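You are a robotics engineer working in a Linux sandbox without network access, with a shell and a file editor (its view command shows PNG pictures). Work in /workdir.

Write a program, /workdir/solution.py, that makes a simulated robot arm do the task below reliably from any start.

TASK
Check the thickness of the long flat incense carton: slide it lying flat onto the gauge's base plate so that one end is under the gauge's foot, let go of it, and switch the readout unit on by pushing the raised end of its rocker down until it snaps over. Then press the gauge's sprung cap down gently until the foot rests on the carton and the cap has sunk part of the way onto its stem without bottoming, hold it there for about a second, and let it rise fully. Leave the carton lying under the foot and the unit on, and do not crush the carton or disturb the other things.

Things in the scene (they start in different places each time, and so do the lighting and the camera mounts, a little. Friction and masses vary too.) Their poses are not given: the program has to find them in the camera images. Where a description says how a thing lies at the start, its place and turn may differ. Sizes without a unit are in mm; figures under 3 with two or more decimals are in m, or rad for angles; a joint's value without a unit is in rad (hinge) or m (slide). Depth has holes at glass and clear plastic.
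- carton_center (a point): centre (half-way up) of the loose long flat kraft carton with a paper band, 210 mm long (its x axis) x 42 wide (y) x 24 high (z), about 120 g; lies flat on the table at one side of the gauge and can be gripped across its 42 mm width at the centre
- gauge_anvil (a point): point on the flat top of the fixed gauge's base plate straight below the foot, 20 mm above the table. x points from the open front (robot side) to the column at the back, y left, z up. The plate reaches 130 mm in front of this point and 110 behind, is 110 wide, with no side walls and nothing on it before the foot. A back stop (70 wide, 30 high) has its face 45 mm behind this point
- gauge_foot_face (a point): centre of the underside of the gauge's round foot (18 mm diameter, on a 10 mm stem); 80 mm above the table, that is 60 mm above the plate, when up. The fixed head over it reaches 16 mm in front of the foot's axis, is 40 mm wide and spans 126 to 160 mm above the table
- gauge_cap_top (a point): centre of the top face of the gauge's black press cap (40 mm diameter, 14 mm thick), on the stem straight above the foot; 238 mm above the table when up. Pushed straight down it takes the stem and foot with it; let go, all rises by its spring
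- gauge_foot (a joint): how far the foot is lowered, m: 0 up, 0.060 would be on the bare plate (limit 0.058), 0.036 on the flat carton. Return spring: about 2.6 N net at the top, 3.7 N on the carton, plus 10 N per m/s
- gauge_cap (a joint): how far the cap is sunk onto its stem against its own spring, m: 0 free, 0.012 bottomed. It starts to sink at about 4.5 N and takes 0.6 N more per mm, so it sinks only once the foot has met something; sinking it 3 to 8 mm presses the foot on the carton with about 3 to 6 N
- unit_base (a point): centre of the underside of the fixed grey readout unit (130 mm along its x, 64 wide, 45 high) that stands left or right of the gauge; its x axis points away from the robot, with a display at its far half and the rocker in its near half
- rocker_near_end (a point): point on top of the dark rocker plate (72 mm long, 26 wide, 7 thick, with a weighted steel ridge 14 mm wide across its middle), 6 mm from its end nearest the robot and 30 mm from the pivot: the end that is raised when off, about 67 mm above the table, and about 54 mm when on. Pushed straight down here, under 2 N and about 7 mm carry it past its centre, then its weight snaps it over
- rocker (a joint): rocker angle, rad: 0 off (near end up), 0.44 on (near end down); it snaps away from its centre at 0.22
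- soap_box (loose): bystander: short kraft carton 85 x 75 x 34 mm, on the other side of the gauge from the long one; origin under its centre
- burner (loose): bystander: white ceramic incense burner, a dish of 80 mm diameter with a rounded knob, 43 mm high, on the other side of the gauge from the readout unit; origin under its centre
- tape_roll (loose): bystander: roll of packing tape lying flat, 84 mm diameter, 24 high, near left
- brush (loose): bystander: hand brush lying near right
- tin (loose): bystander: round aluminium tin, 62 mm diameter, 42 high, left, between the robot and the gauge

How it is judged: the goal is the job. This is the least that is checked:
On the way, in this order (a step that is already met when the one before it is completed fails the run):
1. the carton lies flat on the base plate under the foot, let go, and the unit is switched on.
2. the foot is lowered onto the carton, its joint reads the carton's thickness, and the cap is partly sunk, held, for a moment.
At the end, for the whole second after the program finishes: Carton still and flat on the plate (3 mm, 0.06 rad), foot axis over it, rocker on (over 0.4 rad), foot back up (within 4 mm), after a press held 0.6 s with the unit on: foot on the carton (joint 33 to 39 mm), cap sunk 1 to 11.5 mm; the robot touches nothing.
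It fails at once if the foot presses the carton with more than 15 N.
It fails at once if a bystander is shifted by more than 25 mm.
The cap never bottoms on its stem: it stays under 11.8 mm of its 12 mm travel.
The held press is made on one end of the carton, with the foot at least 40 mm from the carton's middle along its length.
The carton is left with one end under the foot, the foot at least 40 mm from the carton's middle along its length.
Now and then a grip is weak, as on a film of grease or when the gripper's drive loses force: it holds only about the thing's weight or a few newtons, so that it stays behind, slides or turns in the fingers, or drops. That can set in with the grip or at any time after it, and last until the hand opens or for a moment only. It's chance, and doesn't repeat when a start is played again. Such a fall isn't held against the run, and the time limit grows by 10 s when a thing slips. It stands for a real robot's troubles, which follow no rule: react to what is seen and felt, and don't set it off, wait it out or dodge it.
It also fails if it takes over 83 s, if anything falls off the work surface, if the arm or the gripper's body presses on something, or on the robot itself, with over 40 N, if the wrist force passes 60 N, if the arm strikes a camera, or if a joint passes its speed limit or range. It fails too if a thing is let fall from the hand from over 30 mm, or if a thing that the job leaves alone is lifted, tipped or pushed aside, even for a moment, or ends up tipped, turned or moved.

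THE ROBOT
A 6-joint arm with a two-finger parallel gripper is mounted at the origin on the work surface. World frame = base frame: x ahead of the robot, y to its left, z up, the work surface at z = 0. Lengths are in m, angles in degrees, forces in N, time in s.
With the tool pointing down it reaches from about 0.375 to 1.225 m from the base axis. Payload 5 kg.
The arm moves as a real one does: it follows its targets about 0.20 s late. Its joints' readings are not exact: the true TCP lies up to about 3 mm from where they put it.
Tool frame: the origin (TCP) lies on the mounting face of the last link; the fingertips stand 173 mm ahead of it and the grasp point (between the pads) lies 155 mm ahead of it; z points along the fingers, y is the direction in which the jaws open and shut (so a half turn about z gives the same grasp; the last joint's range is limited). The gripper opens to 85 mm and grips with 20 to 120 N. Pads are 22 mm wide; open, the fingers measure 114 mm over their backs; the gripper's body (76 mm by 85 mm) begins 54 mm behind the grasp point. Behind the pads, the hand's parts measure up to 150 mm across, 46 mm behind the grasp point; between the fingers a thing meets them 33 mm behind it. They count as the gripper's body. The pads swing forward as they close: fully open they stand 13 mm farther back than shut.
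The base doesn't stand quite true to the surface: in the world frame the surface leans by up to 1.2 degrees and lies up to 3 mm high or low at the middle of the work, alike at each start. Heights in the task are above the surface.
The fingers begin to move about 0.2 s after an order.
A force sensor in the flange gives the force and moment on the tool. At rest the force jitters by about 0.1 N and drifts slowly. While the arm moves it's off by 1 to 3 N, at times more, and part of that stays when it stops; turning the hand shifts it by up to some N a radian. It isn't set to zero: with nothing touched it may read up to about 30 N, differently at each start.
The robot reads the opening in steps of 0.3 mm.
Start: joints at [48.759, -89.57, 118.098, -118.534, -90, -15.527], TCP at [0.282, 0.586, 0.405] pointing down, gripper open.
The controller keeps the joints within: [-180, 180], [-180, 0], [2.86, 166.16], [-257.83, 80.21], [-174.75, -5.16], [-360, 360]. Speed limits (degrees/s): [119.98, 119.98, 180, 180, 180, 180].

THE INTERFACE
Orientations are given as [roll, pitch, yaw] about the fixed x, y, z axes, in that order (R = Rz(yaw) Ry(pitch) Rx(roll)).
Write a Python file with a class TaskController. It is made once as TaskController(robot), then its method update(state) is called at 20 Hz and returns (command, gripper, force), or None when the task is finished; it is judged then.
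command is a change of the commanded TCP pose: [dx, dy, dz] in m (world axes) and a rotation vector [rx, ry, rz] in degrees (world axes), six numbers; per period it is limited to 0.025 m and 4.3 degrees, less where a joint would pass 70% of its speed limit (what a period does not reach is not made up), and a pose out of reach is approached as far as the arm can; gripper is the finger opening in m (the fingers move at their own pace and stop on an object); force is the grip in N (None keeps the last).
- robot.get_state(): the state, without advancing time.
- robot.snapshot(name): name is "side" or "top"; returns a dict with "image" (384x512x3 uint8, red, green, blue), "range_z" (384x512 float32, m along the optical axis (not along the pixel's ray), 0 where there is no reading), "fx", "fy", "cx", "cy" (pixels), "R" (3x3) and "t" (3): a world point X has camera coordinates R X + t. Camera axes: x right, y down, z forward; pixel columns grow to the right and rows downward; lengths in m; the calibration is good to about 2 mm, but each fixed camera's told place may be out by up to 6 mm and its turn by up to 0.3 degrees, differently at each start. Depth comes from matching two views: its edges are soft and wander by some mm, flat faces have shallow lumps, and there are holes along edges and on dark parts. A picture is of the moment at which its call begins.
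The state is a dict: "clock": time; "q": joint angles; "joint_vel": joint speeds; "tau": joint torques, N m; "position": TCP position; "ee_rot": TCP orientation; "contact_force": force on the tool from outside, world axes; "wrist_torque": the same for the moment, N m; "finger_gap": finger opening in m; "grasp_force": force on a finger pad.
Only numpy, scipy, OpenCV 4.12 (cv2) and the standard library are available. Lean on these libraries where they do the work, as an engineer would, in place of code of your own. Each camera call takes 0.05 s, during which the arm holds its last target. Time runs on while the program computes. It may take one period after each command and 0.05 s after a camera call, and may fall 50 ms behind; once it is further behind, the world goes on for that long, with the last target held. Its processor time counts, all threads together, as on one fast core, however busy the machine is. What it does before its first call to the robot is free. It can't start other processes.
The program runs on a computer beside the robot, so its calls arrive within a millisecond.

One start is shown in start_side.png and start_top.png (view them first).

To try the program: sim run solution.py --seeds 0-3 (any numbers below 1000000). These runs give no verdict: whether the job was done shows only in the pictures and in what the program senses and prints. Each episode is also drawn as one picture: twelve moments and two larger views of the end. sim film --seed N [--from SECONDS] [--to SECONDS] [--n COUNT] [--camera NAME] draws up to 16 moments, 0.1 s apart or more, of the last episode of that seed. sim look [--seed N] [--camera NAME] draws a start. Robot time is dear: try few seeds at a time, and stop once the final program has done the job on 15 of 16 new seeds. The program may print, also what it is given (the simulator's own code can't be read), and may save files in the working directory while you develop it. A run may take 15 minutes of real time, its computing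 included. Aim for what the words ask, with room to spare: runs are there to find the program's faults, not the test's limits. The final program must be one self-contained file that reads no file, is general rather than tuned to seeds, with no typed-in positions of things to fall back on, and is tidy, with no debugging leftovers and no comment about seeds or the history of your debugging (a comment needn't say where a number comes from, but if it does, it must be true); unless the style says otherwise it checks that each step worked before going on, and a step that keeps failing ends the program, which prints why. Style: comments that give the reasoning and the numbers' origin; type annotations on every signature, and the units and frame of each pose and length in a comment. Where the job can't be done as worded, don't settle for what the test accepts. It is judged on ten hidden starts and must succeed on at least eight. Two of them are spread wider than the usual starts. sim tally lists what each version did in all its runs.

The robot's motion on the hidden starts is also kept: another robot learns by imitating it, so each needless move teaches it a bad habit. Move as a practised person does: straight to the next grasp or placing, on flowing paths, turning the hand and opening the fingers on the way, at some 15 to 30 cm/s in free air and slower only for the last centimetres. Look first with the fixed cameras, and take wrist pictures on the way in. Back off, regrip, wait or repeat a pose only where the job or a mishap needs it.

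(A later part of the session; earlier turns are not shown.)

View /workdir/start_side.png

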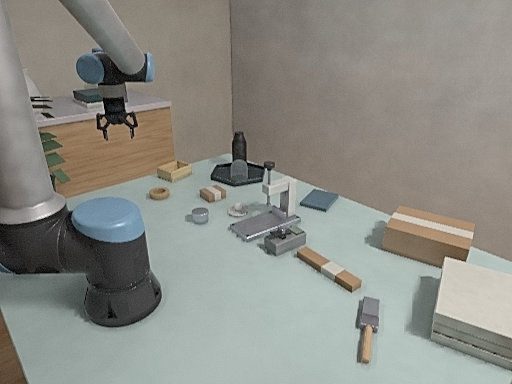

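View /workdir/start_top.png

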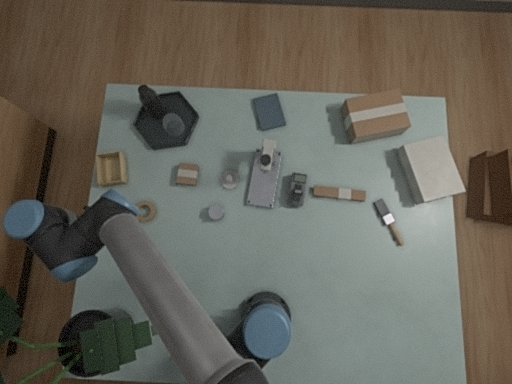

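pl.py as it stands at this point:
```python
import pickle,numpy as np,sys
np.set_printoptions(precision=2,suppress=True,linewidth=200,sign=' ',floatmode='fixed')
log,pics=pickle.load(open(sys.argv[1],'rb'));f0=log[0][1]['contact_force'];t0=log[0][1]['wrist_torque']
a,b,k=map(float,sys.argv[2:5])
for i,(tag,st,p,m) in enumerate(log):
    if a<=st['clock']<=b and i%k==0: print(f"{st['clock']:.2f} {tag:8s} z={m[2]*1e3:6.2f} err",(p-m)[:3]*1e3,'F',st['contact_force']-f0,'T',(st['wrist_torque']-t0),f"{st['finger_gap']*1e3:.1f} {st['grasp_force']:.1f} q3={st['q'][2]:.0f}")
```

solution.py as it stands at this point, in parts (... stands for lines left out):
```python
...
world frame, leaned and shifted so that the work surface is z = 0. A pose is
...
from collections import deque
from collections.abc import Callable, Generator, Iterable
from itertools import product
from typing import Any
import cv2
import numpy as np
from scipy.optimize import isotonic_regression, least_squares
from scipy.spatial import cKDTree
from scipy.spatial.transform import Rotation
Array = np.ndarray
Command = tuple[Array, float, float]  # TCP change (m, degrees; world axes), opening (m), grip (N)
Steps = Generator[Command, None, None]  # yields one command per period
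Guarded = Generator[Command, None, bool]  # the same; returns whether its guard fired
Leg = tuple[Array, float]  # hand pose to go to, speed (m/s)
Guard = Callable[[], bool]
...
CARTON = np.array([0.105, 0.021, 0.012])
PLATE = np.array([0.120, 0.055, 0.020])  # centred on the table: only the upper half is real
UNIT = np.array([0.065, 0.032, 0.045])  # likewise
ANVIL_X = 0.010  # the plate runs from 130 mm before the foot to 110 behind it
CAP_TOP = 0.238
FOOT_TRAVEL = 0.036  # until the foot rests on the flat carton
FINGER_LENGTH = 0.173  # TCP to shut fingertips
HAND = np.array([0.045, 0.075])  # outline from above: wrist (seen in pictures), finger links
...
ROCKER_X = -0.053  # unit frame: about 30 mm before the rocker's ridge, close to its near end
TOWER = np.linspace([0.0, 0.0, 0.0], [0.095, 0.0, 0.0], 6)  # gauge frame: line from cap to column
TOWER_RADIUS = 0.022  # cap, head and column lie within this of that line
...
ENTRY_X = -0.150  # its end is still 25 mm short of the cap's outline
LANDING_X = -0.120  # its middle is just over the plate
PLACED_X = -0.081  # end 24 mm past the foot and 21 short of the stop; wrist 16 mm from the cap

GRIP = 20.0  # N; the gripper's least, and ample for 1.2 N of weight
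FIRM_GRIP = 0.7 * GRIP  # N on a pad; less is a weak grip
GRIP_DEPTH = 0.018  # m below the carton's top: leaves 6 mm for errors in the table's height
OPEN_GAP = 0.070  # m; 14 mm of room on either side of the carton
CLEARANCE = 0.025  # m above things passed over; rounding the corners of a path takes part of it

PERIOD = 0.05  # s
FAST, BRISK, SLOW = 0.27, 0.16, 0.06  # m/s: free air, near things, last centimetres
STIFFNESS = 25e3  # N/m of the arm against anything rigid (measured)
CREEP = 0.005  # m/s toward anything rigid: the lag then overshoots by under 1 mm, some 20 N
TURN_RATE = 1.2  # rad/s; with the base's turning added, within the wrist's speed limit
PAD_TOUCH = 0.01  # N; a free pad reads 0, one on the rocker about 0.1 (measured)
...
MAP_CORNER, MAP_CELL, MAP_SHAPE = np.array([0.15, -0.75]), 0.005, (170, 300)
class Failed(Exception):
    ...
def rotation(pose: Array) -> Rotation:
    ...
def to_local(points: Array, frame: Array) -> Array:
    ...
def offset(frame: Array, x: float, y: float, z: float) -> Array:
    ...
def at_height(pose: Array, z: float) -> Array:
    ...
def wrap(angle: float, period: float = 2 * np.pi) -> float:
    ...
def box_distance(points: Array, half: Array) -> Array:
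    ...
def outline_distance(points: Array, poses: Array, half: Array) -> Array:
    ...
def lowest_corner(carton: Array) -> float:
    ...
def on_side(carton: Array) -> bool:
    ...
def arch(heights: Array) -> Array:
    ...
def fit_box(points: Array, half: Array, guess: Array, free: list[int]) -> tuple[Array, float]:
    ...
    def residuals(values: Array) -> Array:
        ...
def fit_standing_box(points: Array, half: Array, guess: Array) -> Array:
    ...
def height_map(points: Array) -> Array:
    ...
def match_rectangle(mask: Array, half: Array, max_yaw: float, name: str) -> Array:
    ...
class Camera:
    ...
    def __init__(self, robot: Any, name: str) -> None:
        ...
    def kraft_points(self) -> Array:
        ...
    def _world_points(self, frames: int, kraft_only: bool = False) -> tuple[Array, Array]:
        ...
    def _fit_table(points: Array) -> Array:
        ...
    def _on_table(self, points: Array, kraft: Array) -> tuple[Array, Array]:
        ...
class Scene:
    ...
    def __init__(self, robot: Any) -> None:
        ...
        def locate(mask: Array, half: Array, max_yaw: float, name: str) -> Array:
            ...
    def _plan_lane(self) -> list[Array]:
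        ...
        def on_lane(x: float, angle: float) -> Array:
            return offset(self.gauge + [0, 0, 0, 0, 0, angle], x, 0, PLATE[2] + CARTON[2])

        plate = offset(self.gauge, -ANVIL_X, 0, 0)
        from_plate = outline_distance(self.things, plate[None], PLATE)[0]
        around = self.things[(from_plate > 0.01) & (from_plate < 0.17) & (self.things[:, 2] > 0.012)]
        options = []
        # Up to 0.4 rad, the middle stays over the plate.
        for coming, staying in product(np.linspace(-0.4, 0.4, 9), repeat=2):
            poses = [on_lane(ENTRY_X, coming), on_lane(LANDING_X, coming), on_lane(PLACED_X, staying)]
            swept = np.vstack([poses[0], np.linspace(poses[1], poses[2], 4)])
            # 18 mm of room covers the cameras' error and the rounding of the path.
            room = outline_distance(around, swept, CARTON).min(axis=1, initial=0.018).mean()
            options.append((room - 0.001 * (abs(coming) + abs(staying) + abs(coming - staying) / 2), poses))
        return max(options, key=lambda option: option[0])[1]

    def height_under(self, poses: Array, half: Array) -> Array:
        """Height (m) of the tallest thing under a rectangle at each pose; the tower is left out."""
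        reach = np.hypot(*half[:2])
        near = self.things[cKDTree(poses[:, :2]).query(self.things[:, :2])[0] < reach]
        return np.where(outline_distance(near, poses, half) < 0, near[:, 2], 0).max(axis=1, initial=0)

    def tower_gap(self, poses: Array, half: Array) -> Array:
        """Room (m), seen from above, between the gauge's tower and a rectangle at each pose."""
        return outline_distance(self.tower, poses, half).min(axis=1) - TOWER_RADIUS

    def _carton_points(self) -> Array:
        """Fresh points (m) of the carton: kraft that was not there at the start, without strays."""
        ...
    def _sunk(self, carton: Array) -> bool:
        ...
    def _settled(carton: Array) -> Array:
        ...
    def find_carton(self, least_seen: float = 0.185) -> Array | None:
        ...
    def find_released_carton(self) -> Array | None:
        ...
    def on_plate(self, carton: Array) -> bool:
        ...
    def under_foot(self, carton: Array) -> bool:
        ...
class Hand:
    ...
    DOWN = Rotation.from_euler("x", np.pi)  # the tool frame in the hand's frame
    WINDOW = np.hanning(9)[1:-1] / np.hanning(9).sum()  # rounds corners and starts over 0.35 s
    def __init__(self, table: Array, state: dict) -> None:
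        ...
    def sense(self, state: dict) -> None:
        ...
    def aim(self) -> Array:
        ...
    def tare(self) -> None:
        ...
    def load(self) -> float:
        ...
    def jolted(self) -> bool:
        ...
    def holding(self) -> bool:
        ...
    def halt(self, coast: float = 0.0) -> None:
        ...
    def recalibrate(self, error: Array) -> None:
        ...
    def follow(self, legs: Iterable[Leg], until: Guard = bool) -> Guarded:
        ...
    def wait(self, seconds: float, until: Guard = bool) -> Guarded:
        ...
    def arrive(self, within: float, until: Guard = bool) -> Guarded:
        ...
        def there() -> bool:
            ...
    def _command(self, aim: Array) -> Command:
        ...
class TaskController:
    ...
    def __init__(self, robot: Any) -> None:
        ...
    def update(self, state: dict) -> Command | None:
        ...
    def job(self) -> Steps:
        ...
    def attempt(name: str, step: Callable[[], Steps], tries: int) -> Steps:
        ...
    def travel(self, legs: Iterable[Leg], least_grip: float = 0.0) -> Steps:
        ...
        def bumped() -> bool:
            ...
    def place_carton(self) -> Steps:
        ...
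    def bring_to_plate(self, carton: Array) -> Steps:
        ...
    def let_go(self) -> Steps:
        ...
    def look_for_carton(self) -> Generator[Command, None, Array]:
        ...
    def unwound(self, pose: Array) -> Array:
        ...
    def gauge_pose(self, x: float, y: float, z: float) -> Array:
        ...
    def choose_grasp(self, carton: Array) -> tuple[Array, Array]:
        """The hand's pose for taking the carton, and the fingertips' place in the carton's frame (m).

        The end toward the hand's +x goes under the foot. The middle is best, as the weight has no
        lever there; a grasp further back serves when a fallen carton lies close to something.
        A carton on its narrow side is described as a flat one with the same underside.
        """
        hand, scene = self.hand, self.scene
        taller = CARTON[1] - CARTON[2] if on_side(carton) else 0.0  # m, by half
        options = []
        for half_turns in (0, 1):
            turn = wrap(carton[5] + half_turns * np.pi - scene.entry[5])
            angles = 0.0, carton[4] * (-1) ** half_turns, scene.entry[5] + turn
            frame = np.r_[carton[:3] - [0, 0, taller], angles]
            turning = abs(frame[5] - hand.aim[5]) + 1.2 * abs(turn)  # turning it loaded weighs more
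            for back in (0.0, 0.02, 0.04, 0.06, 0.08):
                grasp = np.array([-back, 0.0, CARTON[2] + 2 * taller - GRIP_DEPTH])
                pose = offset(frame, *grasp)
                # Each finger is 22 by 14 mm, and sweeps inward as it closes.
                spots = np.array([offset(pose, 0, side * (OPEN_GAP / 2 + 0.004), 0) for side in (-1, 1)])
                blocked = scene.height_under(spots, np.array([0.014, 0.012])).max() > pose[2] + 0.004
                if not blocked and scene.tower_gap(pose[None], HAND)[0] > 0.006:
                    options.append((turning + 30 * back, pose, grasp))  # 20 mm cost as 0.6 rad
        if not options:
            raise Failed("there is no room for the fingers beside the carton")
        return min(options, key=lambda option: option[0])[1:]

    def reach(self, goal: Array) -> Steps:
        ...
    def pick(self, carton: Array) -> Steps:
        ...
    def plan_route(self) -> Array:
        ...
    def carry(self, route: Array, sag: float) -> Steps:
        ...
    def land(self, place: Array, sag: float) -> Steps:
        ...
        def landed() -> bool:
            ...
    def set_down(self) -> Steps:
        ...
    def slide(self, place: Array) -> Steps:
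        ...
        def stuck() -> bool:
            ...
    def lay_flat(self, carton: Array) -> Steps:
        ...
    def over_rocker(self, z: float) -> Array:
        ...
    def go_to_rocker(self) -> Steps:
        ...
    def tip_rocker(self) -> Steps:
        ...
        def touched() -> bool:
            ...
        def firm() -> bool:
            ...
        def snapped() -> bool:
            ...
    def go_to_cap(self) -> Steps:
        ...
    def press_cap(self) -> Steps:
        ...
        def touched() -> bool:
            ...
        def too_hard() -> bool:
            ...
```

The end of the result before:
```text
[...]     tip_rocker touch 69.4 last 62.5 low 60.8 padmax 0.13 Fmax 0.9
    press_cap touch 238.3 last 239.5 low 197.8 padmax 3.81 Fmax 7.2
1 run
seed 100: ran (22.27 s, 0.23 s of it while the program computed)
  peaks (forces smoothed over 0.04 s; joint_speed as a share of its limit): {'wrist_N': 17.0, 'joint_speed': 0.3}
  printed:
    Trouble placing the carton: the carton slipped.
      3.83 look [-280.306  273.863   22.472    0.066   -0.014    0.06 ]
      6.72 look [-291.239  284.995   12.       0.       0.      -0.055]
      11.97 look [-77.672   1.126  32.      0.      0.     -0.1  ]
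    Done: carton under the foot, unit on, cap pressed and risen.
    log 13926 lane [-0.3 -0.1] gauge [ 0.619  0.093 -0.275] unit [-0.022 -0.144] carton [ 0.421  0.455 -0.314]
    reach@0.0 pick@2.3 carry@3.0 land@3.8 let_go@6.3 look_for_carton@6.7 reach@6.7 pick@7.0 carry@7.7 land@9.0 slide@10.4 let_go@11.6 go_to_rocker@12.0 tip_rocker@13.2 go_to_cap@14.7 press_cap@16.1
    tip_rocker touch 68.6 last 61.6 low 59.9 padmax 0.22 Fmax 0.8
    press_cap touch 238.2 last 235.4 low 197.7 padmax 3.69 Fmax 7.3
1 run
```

```bash
cd /workdir; python3 pl.py logs/13926.pkl 2.9 3.9 1 | cut -c1-130; python3 clr.py 2295 13926; python3 - <<'E'
import pickle,numpy as np,cv2,glob,solution as S,off,time
for f in sorted(glob.glob('data/*.pkl')):
    sc=S.Scene(off.R(pickle.load(open(f,'rb'))));print(round(sc.entry[5]-sc.gauge[5],2),round(sc.placed[5]-sc.gauge[5],2),end=' | ')
ims=[]
for k in(2295,13926):
    log,pics=pickle.load(open(f'logs/{k}.pkl','rb'));sc=pickle.load(open(f'logs/{k}.sc','rb'))
    L=S.to_local(sc['things'],sc['gauge']);im=np.zeros((500,800,3),'u1')
    px=lambda x,y:(int(620+x*1700),int(250-y*1700))
    for x,y,z in L: cv2.circle(im,px(x,y),4,tuple(map(int,cv2.applyColorMap(np.uint8([[min(z/.08,1)*255]]),cv2.COLORMAP_TURBO)[0,0])),-1)
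    for t,st,p,m in log[::2]:
        if t in('carry','land','slide') and m[2]<.06:
            cv2.polylines(im,[np.array([px(*S.to_local(S.offset(m,a*.105,b*.021,0)[:3],sc['gauge'])[:2]) for a,b in((1,1),(1,-1),(-1,-1),(-1,1))])],True,(255,255,255) if m[2]<.05 else (120,120,120))
    ims.append(im)
f=sorted(glob.glob('pics/film_*_104.png'),key=lambda x:int(x.split('_')[1]))[-1];g=sorted(glob.glob('pics/film_*_100.png'),key=lambda x:int(x.split('_')[1]))[-1]
cv2.imwrite('a.png',np.vstack([np.hstack(ims),np.hstack([cv2.resize(cv2.imread(x)[675:][140:320,780:1020],(800,600),interpolation=cv2.INTER_CUBIC) for x in(f,g)])]))
E
```

View /workdir/a.png

```text
2.92 pick     z=  6.10 err [-0.03 -0.04 -0.10] F [-4.35  3.35  1.28] T [ 0.18 -0.09  0.10] 49.5 0.2 q3=131
2.98 pick     z=  6.13 err [-0.07 -0.08 -0.13] F [-5.74  2.40  4.77] T [-0.22  0.20  0.14] 41.8 3.2 q3=131
3.02 carry    z=  6.25 err [-0.22 -0.15  0.04] F [-6.26  1.86  6.39] T [-0.25  0.36  0.13] 41.5 19.9 q3=131
3.08 carry    z=  6.26 err [-0.20 -0.14  1.34] F [-6.52  2.11  6.62] T [-0.21  0.41  0.12] 41.5 20.0 q3=131
3.12 carry    z=  6.28 err [-0.21 -0.14  4.33] F [-5.45  2.51  5.07] T [-0.07  0.19  0.14] 41.5 19.8 q3=131
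3.17 carry    z=  6.32 err [ 0.04 -0.47  9.10] F [-4.80  2.81  0.02] T [ 0.03 -0.04  0.10] 41.5 21.1 q3=131
3.23 carry    z=  6.73 err [ 1.09 -2.21 14.38] F [-4.64  2.56 -0.33] T [ 0.03 -0.02  0.08] 41.5 21.0 q3=131
3.27 carry    z=  8.05 err [ 3.08 -6.48 18.30] F [-4.40  2.63 -0.85] T [ 0.05 -0.02  0.09] 41.5 19.6 q3=131
3.33 carry    z= 10.49 err [ 1.84 -3.74  9.52] F [-4.20  3.51 -2.32] T [ 0.09 -0.02  0.09] 41.8 14.5 q3=131
3.38 carry    z= 14.05 err [ 1.43 -2.89  5.96] F [-4.01  4.31 -1.08] T [ 0.13  0.01  0.08] 41.8 14.0 q3=131
3.42 carry    z= 17.65 err [ 0.60 -1.64  2.36] F [-4.23  2.43  1.26] T [-0.03 -0.10  0.10] 41.8 13.9 q3=131
3.48 carry    z= 19.35 err [ 0.05 -0.98  0.66] F [-4.10  2.86 -0.60] T [ 0.01 -0.07  0.10] 41.8 13.9 q3=131
3.52 carry    z= 19.84 err [-0.04 -0.54  0.17] F [-3.97  2.84 -0.22] T [ 0.03 -0.05  0.08] 41.8 13.9 q3=131
3.58 carry    z= 19.96 err [ 0.01 -0.29  0.05] F [-4.26  2.97 -0.86] T [ 0.04 -0.07  0.11] 41.8 13.9 q3=131
3.62 carry    z= 19.99 err [ 0.02 -0.15  0.02] F [-4.55  2.60 -0.38] T [ 0.04 -0.05  0.09] 41.8 13.9 q3=131
3.67 carry    z= 19.94 err [ 0.07 -0.04  0.07] F [-4.63  2.17 -0.60] T [ 0.05 -0.04  0.10] 41.8 13.9 q3=131
3.73 carry    z= 19.92 err [ 0.06  0.01  0.09] F [-4.37  2.51 -0.62] T [ 0.04 -0.06  0.08] 41.8 13.9 q3=131
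3.77 carry    z= 19.95 err [ 0.03 -0.03  0.05] F [-4.62  2.62 -0.60] T [ 0.04 -0.06  0.09] 41.8 13.9 q3=131
3.83 land     z= 19.95 err [-0.01  0.18  0.05] F [-4.63  2.37 -0.74] T [ 0.05 -0.03  0.10] 41.8 13.9 q3=131
2295 pick:457/41 carry:43/21 slide:22/6 go_to_rocker:16/6 tip_rocker:43/-3 go_to_cap:34/-4
13926 pick:321/6 carry:101/24 slide:21/2 go_to_rocker:16/2 tip_rocker:45/-5 go_to_cap:34/-7
0.0 0.0 | 0.0 0.0 | 0.0 0.0 | 0.0 0.0 | 0.0 0.0 | 0.0 0.0 | 0.0 0.0 | 0.1 0.0 | 0.0 0.0 | 0.0 0.0 | 0.1 0.0 | 0.2 0.1 |
```

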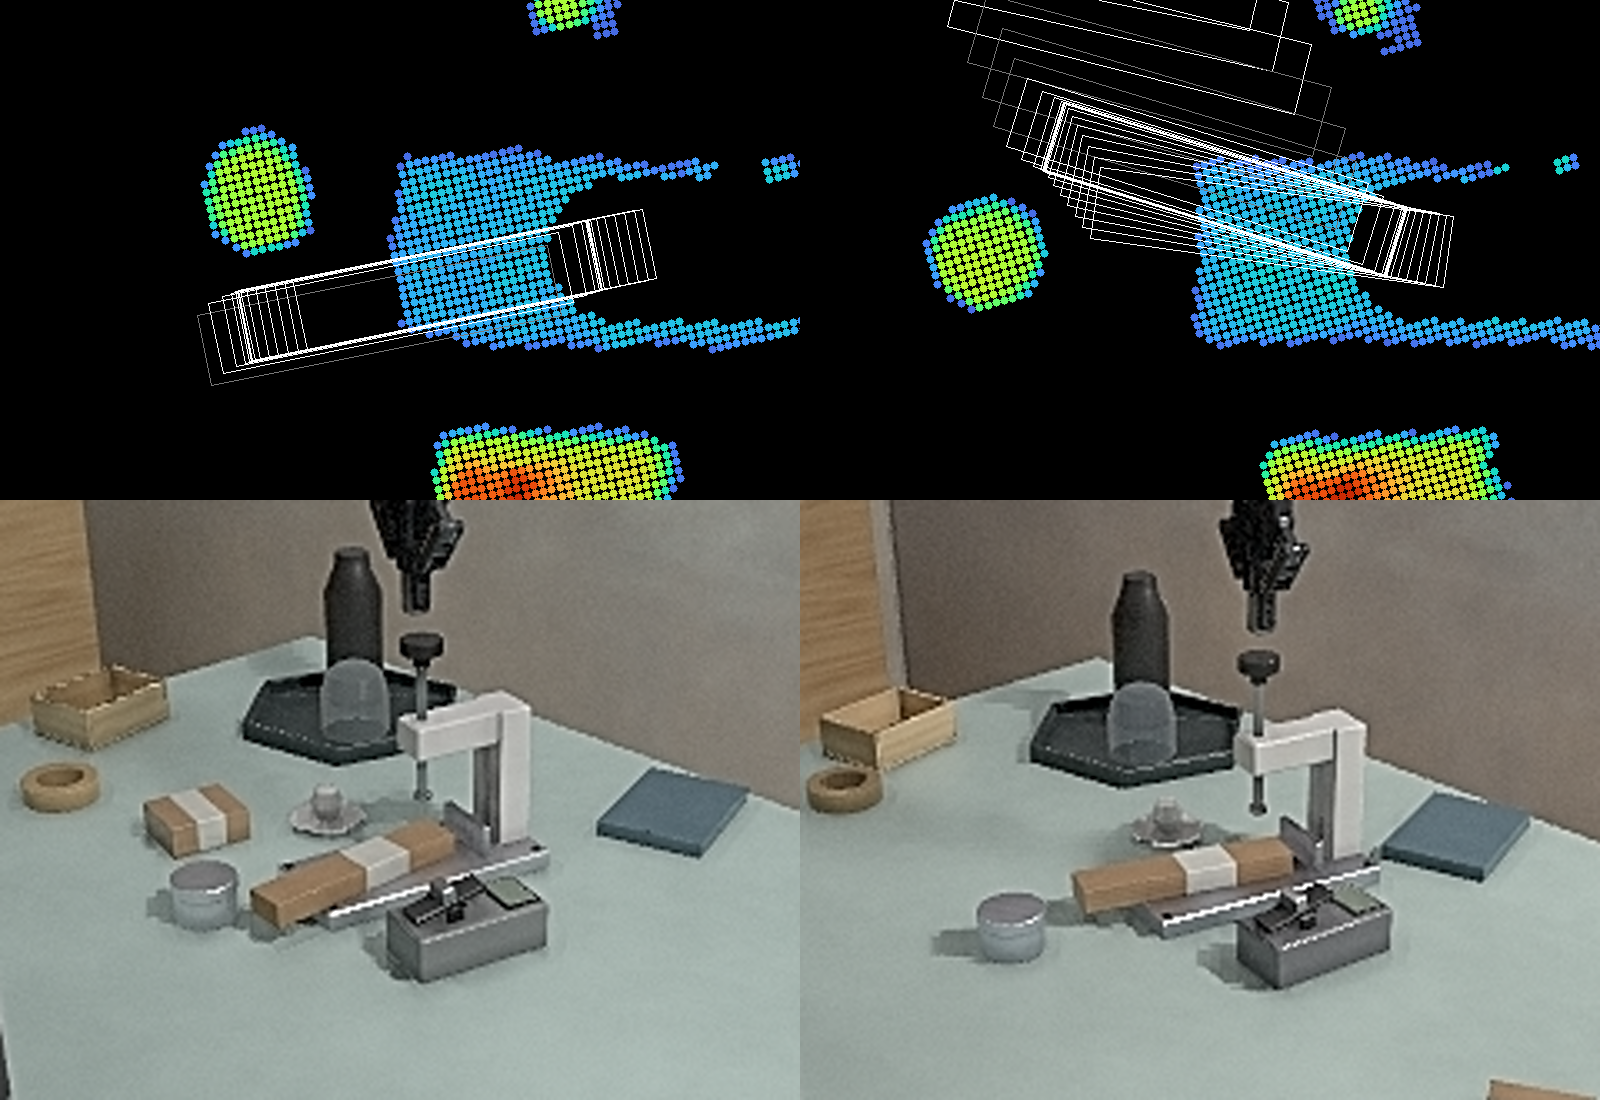

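```bash
cd /workdir; python3 - <<'E'
import pickle,numpy as np,cv2,glob,solution as S
ims=[]
for k in(13926,5464):
    log,pics=pickle.load(open(f'logs/{k}.pkl','rb'));sc=pickle.load(open(f'logs/{k}.sc','rb'))
    L=S.to_local(sc['things'],S.at_height(sc['carton'],0));im=np.zeros((600,800,3),'u1')
    px=lambda x,y:(int(400+x*2000),int(300-y*2000))
    for x,y,z in L: cv2.circle(im,px(x,y),4,tuple(map(int,cv2.applyColorMap(np.uint8([[min(z/.08,1)*255]]),cv2.COLORMAP_TURBO)[0,0])),-1)
    cv2.rectangle(im,px(-.105,.021),px(.105,-.021),(255,255,255))
    for t,st,p,m in log:
        if t in('reach','pick') and m[2]<.04 and st['clock']<4:
            cv2.polylines(im,[np.array([px(*S.to_local(S.offset(m,a*.011,b*(st['finger_gap']/2+.0145),0)[:3],sc['carton'])[:2]) for a,b in((1,1),(1,-1),(-1,-1),(-1,1))])],True,(0,255,255))
    ims.append(im)
cv2.imwrite('a.png',np.hstack(ims))
E
```

View /workdir/a.png

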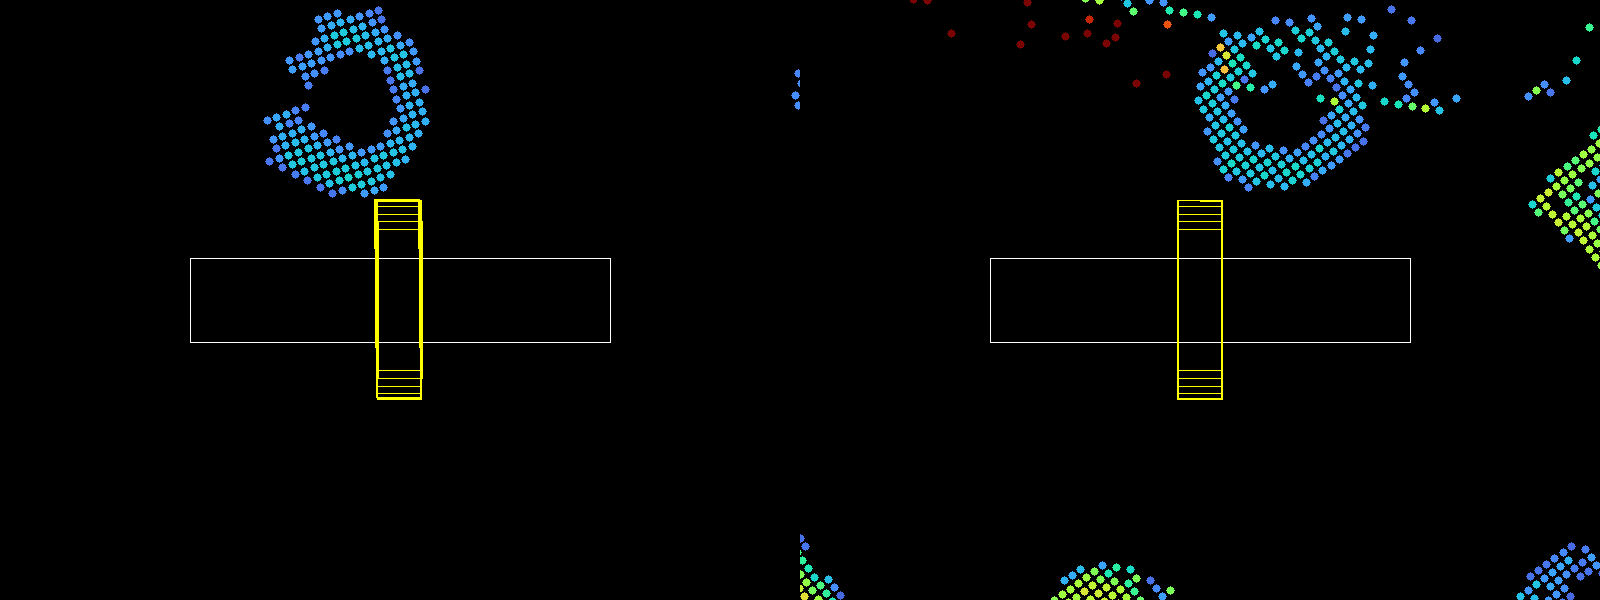

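```bash
cd /workdir; python3 - <<'E'
s=open('solution.py').read()
def rep(a,b):
    global s
    assert s.count(a)==1,(s.count(a),a)
    s=s.replace(a,b)
def between(a,b,new):
    global s
    i=s.index(a);j=s.index(b,i);s=s[:i]+new+s[j:]
between("            for back in (0.0, 0.02","        if not options:",'''            for back, aside in product((0.0, 0.02, 0.04, 0.06, 0.08), (0.0, -0.004, 0.004)):
                grasp = np.array([-back, 0.0, CARTON[2] + 2 * taller - GRIP_DEPTH])
                pose = offset(frame, *grasp + [0, aside, 0])  # the closing jaws centre the carton
                room = min(scene.finger_room(pose), OPEN_GAP / 2 - CARTON[1] - abs(aside))
                if room > 0 and scene.tower_gap(pose[None], HAND)[0] > 0.006:
                    # In rad of turning: 20 mm off the middle cost as much as 3 mm less room.
                    options.append((turning + 30 * back - 200 * room, pose, grasp))
''')
rep("a grasp further back serves when a fallen carton lies close to something.","a grasp further back or a little aside serves when it lies close to something.")
rep('''    def tower_gap(''','''    def finger_room(self, pose: Array) -> float:
        """Room (m), up to 0.02, between the open fingers at this pose and whatever stands above their tips."""
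        near = np.linalg.norm(self.things[:, :2] - pose[:2], axis=1) < 0.08
        standing = self.things[near & (self.things[:, 2] > pose[2] + 0.004)]
        return outline_distance(standing, pose[None], FINGERS).min(initial=0.02)

    def tower_gap(''')
rep('"""Room (m), up to 0.02, between the open fingers at this pose and whatever stands above their tips."""','"""Room (m, at most 0.02) between the open fingers at this pose and things above their tips."""')
rep("CLEARANCE = 0.025 ","FINGERS = np.array([0.011, OPEN_GAP / 2 + 0.0145])  # m; their outline from above, by half, when open\nCLEARANCE = 0.025 ")
rep('''            options.append((room - 0.001 * (abs(coming) + abs(staying) + abs(coming - staying) / 2), poses))
''','''            askew = abs(coming) + abs(staying) + abs(coming - staying) / 2
            options.append((room - 0.001 * askew, poses))
''')
open('solution.py','w').write(s)
E
awk 'length>105{print FILENAME": "FNR" "length}' solution.py; python3 - <<'E'
import pickle,numpy as np,glob,solution as S,off,time
np.set_printoptions(precision=3,suppress=True)
def show(sc,st):
    t=S.TaskController(None);t.scene=sc;t.hand=S.Hand(sc.table,st);t0=time.time();p,g=t.choose_grasp(sc.carton)
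    near=np.linalg.norm(sc.things[:,:2]-sc.carton[:2],axis=1)<.2
    print(S.to_local(p[:3],sc.carton),g,round(sc.finger_room(p),3),'maxh near',sc.things[near,2].max(initial=0).round(3),round(time.time()-t0,3))
for f in sorted(glob.glob('data/*.pkl')):
    d=pickle.load(open(f,'rb'));show(S.Scene(off.R(d)),d['state'])
sc=S.Scene.__new__(S.Scene);sc.__dict__=pickle.load(open('logs/13926.sc','rb'));show(sc,d['state'])
E
cat solution.py wrap.py > dev.py; sim run dev.py --seeds 106-111 | grep -v drawn
```

```text
[ 0.     0.    -0.006] [-0.     0.    -0.006] 0.02 maxh near 0.022 0.024
[ 0.     0.    -0.006] [-0.     0.    -0.006] 0.02 maxh near 0.042 0.031
[ 0.     0.    -0.006] [-0.     0.    -0.006] 0.012 maxh near 0.045 0.032
[ 0.     0.    -0.006] [-0.     0.    -0.006] 0.02 maxh near 0.041 0.032
[ 0.     0.    -0.006] [-0.     0.    -0.006] 0.02 maxh near 0.047 0.028
[ 0.     0.    -0.006] [-0.     0.    -0.006] 0.02 maxh near 0.044 0.028
[ 0.     0.    -0.006] [-0.     0.    -0.006] 0.02 maxh near 0.07 0.023
[ 0.     0.    -0.006] [-0.     0.    -0.006] 0.02 maxh near 0.081 0.024
[ 0.     0.    -0.006] [-0.     0.    -0.006] 0.02 maxh near 0.073 0.029
[ 0.     0.    -0.006] [-0.     0.    -0.006] 0.02 maxh near 0.047 0.031
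[ 0.     0.    -0.006] [-0.     0.    -0.006] 0.02 maxh near 0.091 0.031
[ 0.     0.    -0.006] [-0.     0.    -0.006] 0.02 maxh near 0.084 0.028
[-0.    -0.004 -0.006] [-0.     0.    -0.006] 0.009 maxh near 0.042 0.028
seed 106: ran (17.97 s, 0.23 s of it while the program computed)
  peaks (forces smoothed over 0.04 s; joint_speed as a share of its limit): {'wrist_N': 22.25, 'joint_speed': 0.32}
  printed:
      7.88 look [-76.726  -5.282  32.      0.      0.      0.   ]
    Done: carton under the foot, unit on, cap pressed and risen.
    log 1160 lane [0. 0.] gauge [ 0.548  0.039 -0.019] unit [-0.022 -0.144] carton [ 0.49   0.383 -1.237]
    reach@0.0 pick@2.3 carry@3.1 land@5.1 slide@6.4 let_go@7.5 go_to_rocker@7.9 tip_rocker@9.0 go_to_cap@10.5 press_cap@11.9
    tip_rocker touch 70.2 last 63.9 low 61.5 padmax 0.19 Fmax 0.6
    press_cap touch 239.8 last 240.1 low 199.2 padmax 3.61 Fmax 7.6
seed 107: ran (18.99 s, 0.24 s of it while the program computed)
  peaks (forces smoothed over 0.04 s; joint_speed as a share of its limit): {'wrist_N': 19.27, 'joint_speed': 0.46}
  printed:
      9.04 look [-81.122  -2.63   32.      0.      0.      0.   ]
    Done: carton under the foot, unit on, cap pressed and risen.
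    log 1259 lane [0. 0.] gauge [ 0.559 -0.012  0.147] unit [-0.046  0.145] carton [ 0.364 -0.295  0.882]
    reach@0.0 pick@4.4 carry@5.2 land@6.4 slide@7.5 let_go@8.7 go_to_rocker@9.0 tip_rocker@10.1 go_to_cap@11.5 press_cap@12.9
    tip_rocker touch 71.0 last 64.0 low 62.3 padmax 0.16 Fmax 0.9
    press_cap touch 239.7 last 240.1 low 199.1 padmax 3.56 Fmax 7.0
seed 108: ran (20.67 s, 0.28 s of it while the program computed)
  peaks (forces smoothed over 0.04 s; joint_speed as a share of its limit): {'wrist_N': 21.13, 'joint_speed': 0.39}
  printed:
      10.28 look [-80.017  -1.023  32.      0.      0.      0.   ]
    Done: carton under the foot, unit on, cap pressed and risen.
    log 11352 lane [0. 0.] gauge [ 0.521  0.023 -0.097] unit [-0.041  0.144] carton [ 0.361 -0.378  0.42 ]
    reach@0.0 pick@4.8 carry@5.5 land@7.3 slide@8.8 let_go@9.9 go_to_rocker@10.3 tip_rocker@11.4 go_to_cap@13.0 press_cap@14.5
    tip_rocker touch 67.0 last 61.1 low 58.5 padmax 0.13 Fmax 1.2
    press_cap touch 236.6 last 236.3 low 196.1 padmax 3.72 Fmax 7.8
seed 109: ran (20.22 s, 0.23 s of it while the program computed)
  peaks (forces smoothed over 0.04 s; joint_speed as a share of its limit): {'wrist_N': 18.75, 'joint_speed': 0.57}
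  printed:
      9.78 look [-81.025  -6.994  32.      0.      0.      0.   ]
    Done: carton under the foot, unit on, cap pressed and risen.
    log 6194 lane [0. 0.] gauge [ 0.53   0.054 -0.101] unit [-0.033 -0.144] carton [ 0.343 -0.259 -1.339]
    reach@0.0 pick@4.3 carry@5.0 land@7.0 slide@8.3 let_go@9.4 go_to_rocker@9.8 tip_rocker@10.9 go_to_cap@12.5 press_cap@14.0
    tip_rocker touch 67.8 last 60.8 low 59.1 padmax 0.12 Fmax 0.7
    press_cap touch 236.8 last 236.4 low 196.3 padmax 3.89 Fmax 8.5
seed 110: ran (17.98 s, 0.23 s of it while the program computed)
  peaks (forces smoothed over 0.04 s; joint_speed as a share of its limit): {'wrist_N': 13.53, 'joint_speed': 0.29}
  printed:
      7.53 look [-81.732  -3.953  32.      0.      0.      0.   ]
    Done: carton under the foot, unit on, cap pressed and risen.
    log 8537 lane [0. 0.] gauge [ 0.594  0.052 -0.013] unit [-0.043 -0.142] carton [ 0.457  0.399 -0.274]
    reach@0.0 pick@2.2 carry@3.0 land@4.5 slide@6.0 let_go@7.2 go_to_rocker@7.5 tip_rocker@8.7 go_to_cap@10.3 press_cap@11.7
    tip_rocker touch 67.8 last 60.9 low 59.2 padmax 0.15 Fmax 1.1
    press_cap touch 236.8 last 236.6 low 196.4 padmax 3.81 Fmax 8.1
seed 111: ran (21.22 s, 0.22 s of it while the program computed)
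  peaks (forces smoothed over 0.04 s; joint_speed as a share of its limit): {'wrist_N': 16.84, 'joint_speed': 0.39}
  printed:
      10.67 look [-74.119  -5.31   32.      0.      0.      0.   ]
    Done: carton under the foot, unit on, cap pressed and risen.
    log 7088 lane [0. 0.] gauge [0.552 0.045 0.094] unit [-0.027 -0.145] carton [ 0.553 -0.423 -1.525]
    reach@0.0 pick@5.1 carry@5.9 land@8.0 slide@9.2 let_go@10.3 go_to_rocker@10.7 tip_rocker@11.8 go_to_cap@13.5 press_cap@14.9
    tip_rocker touch 67.0 last 60.4 low 58.5 padmax 0.12 Fmax 0.9
    press_cap touch 236.7 last 235.9 low 194.7 padmax 3.92 Fmax 7.8
6 run
```

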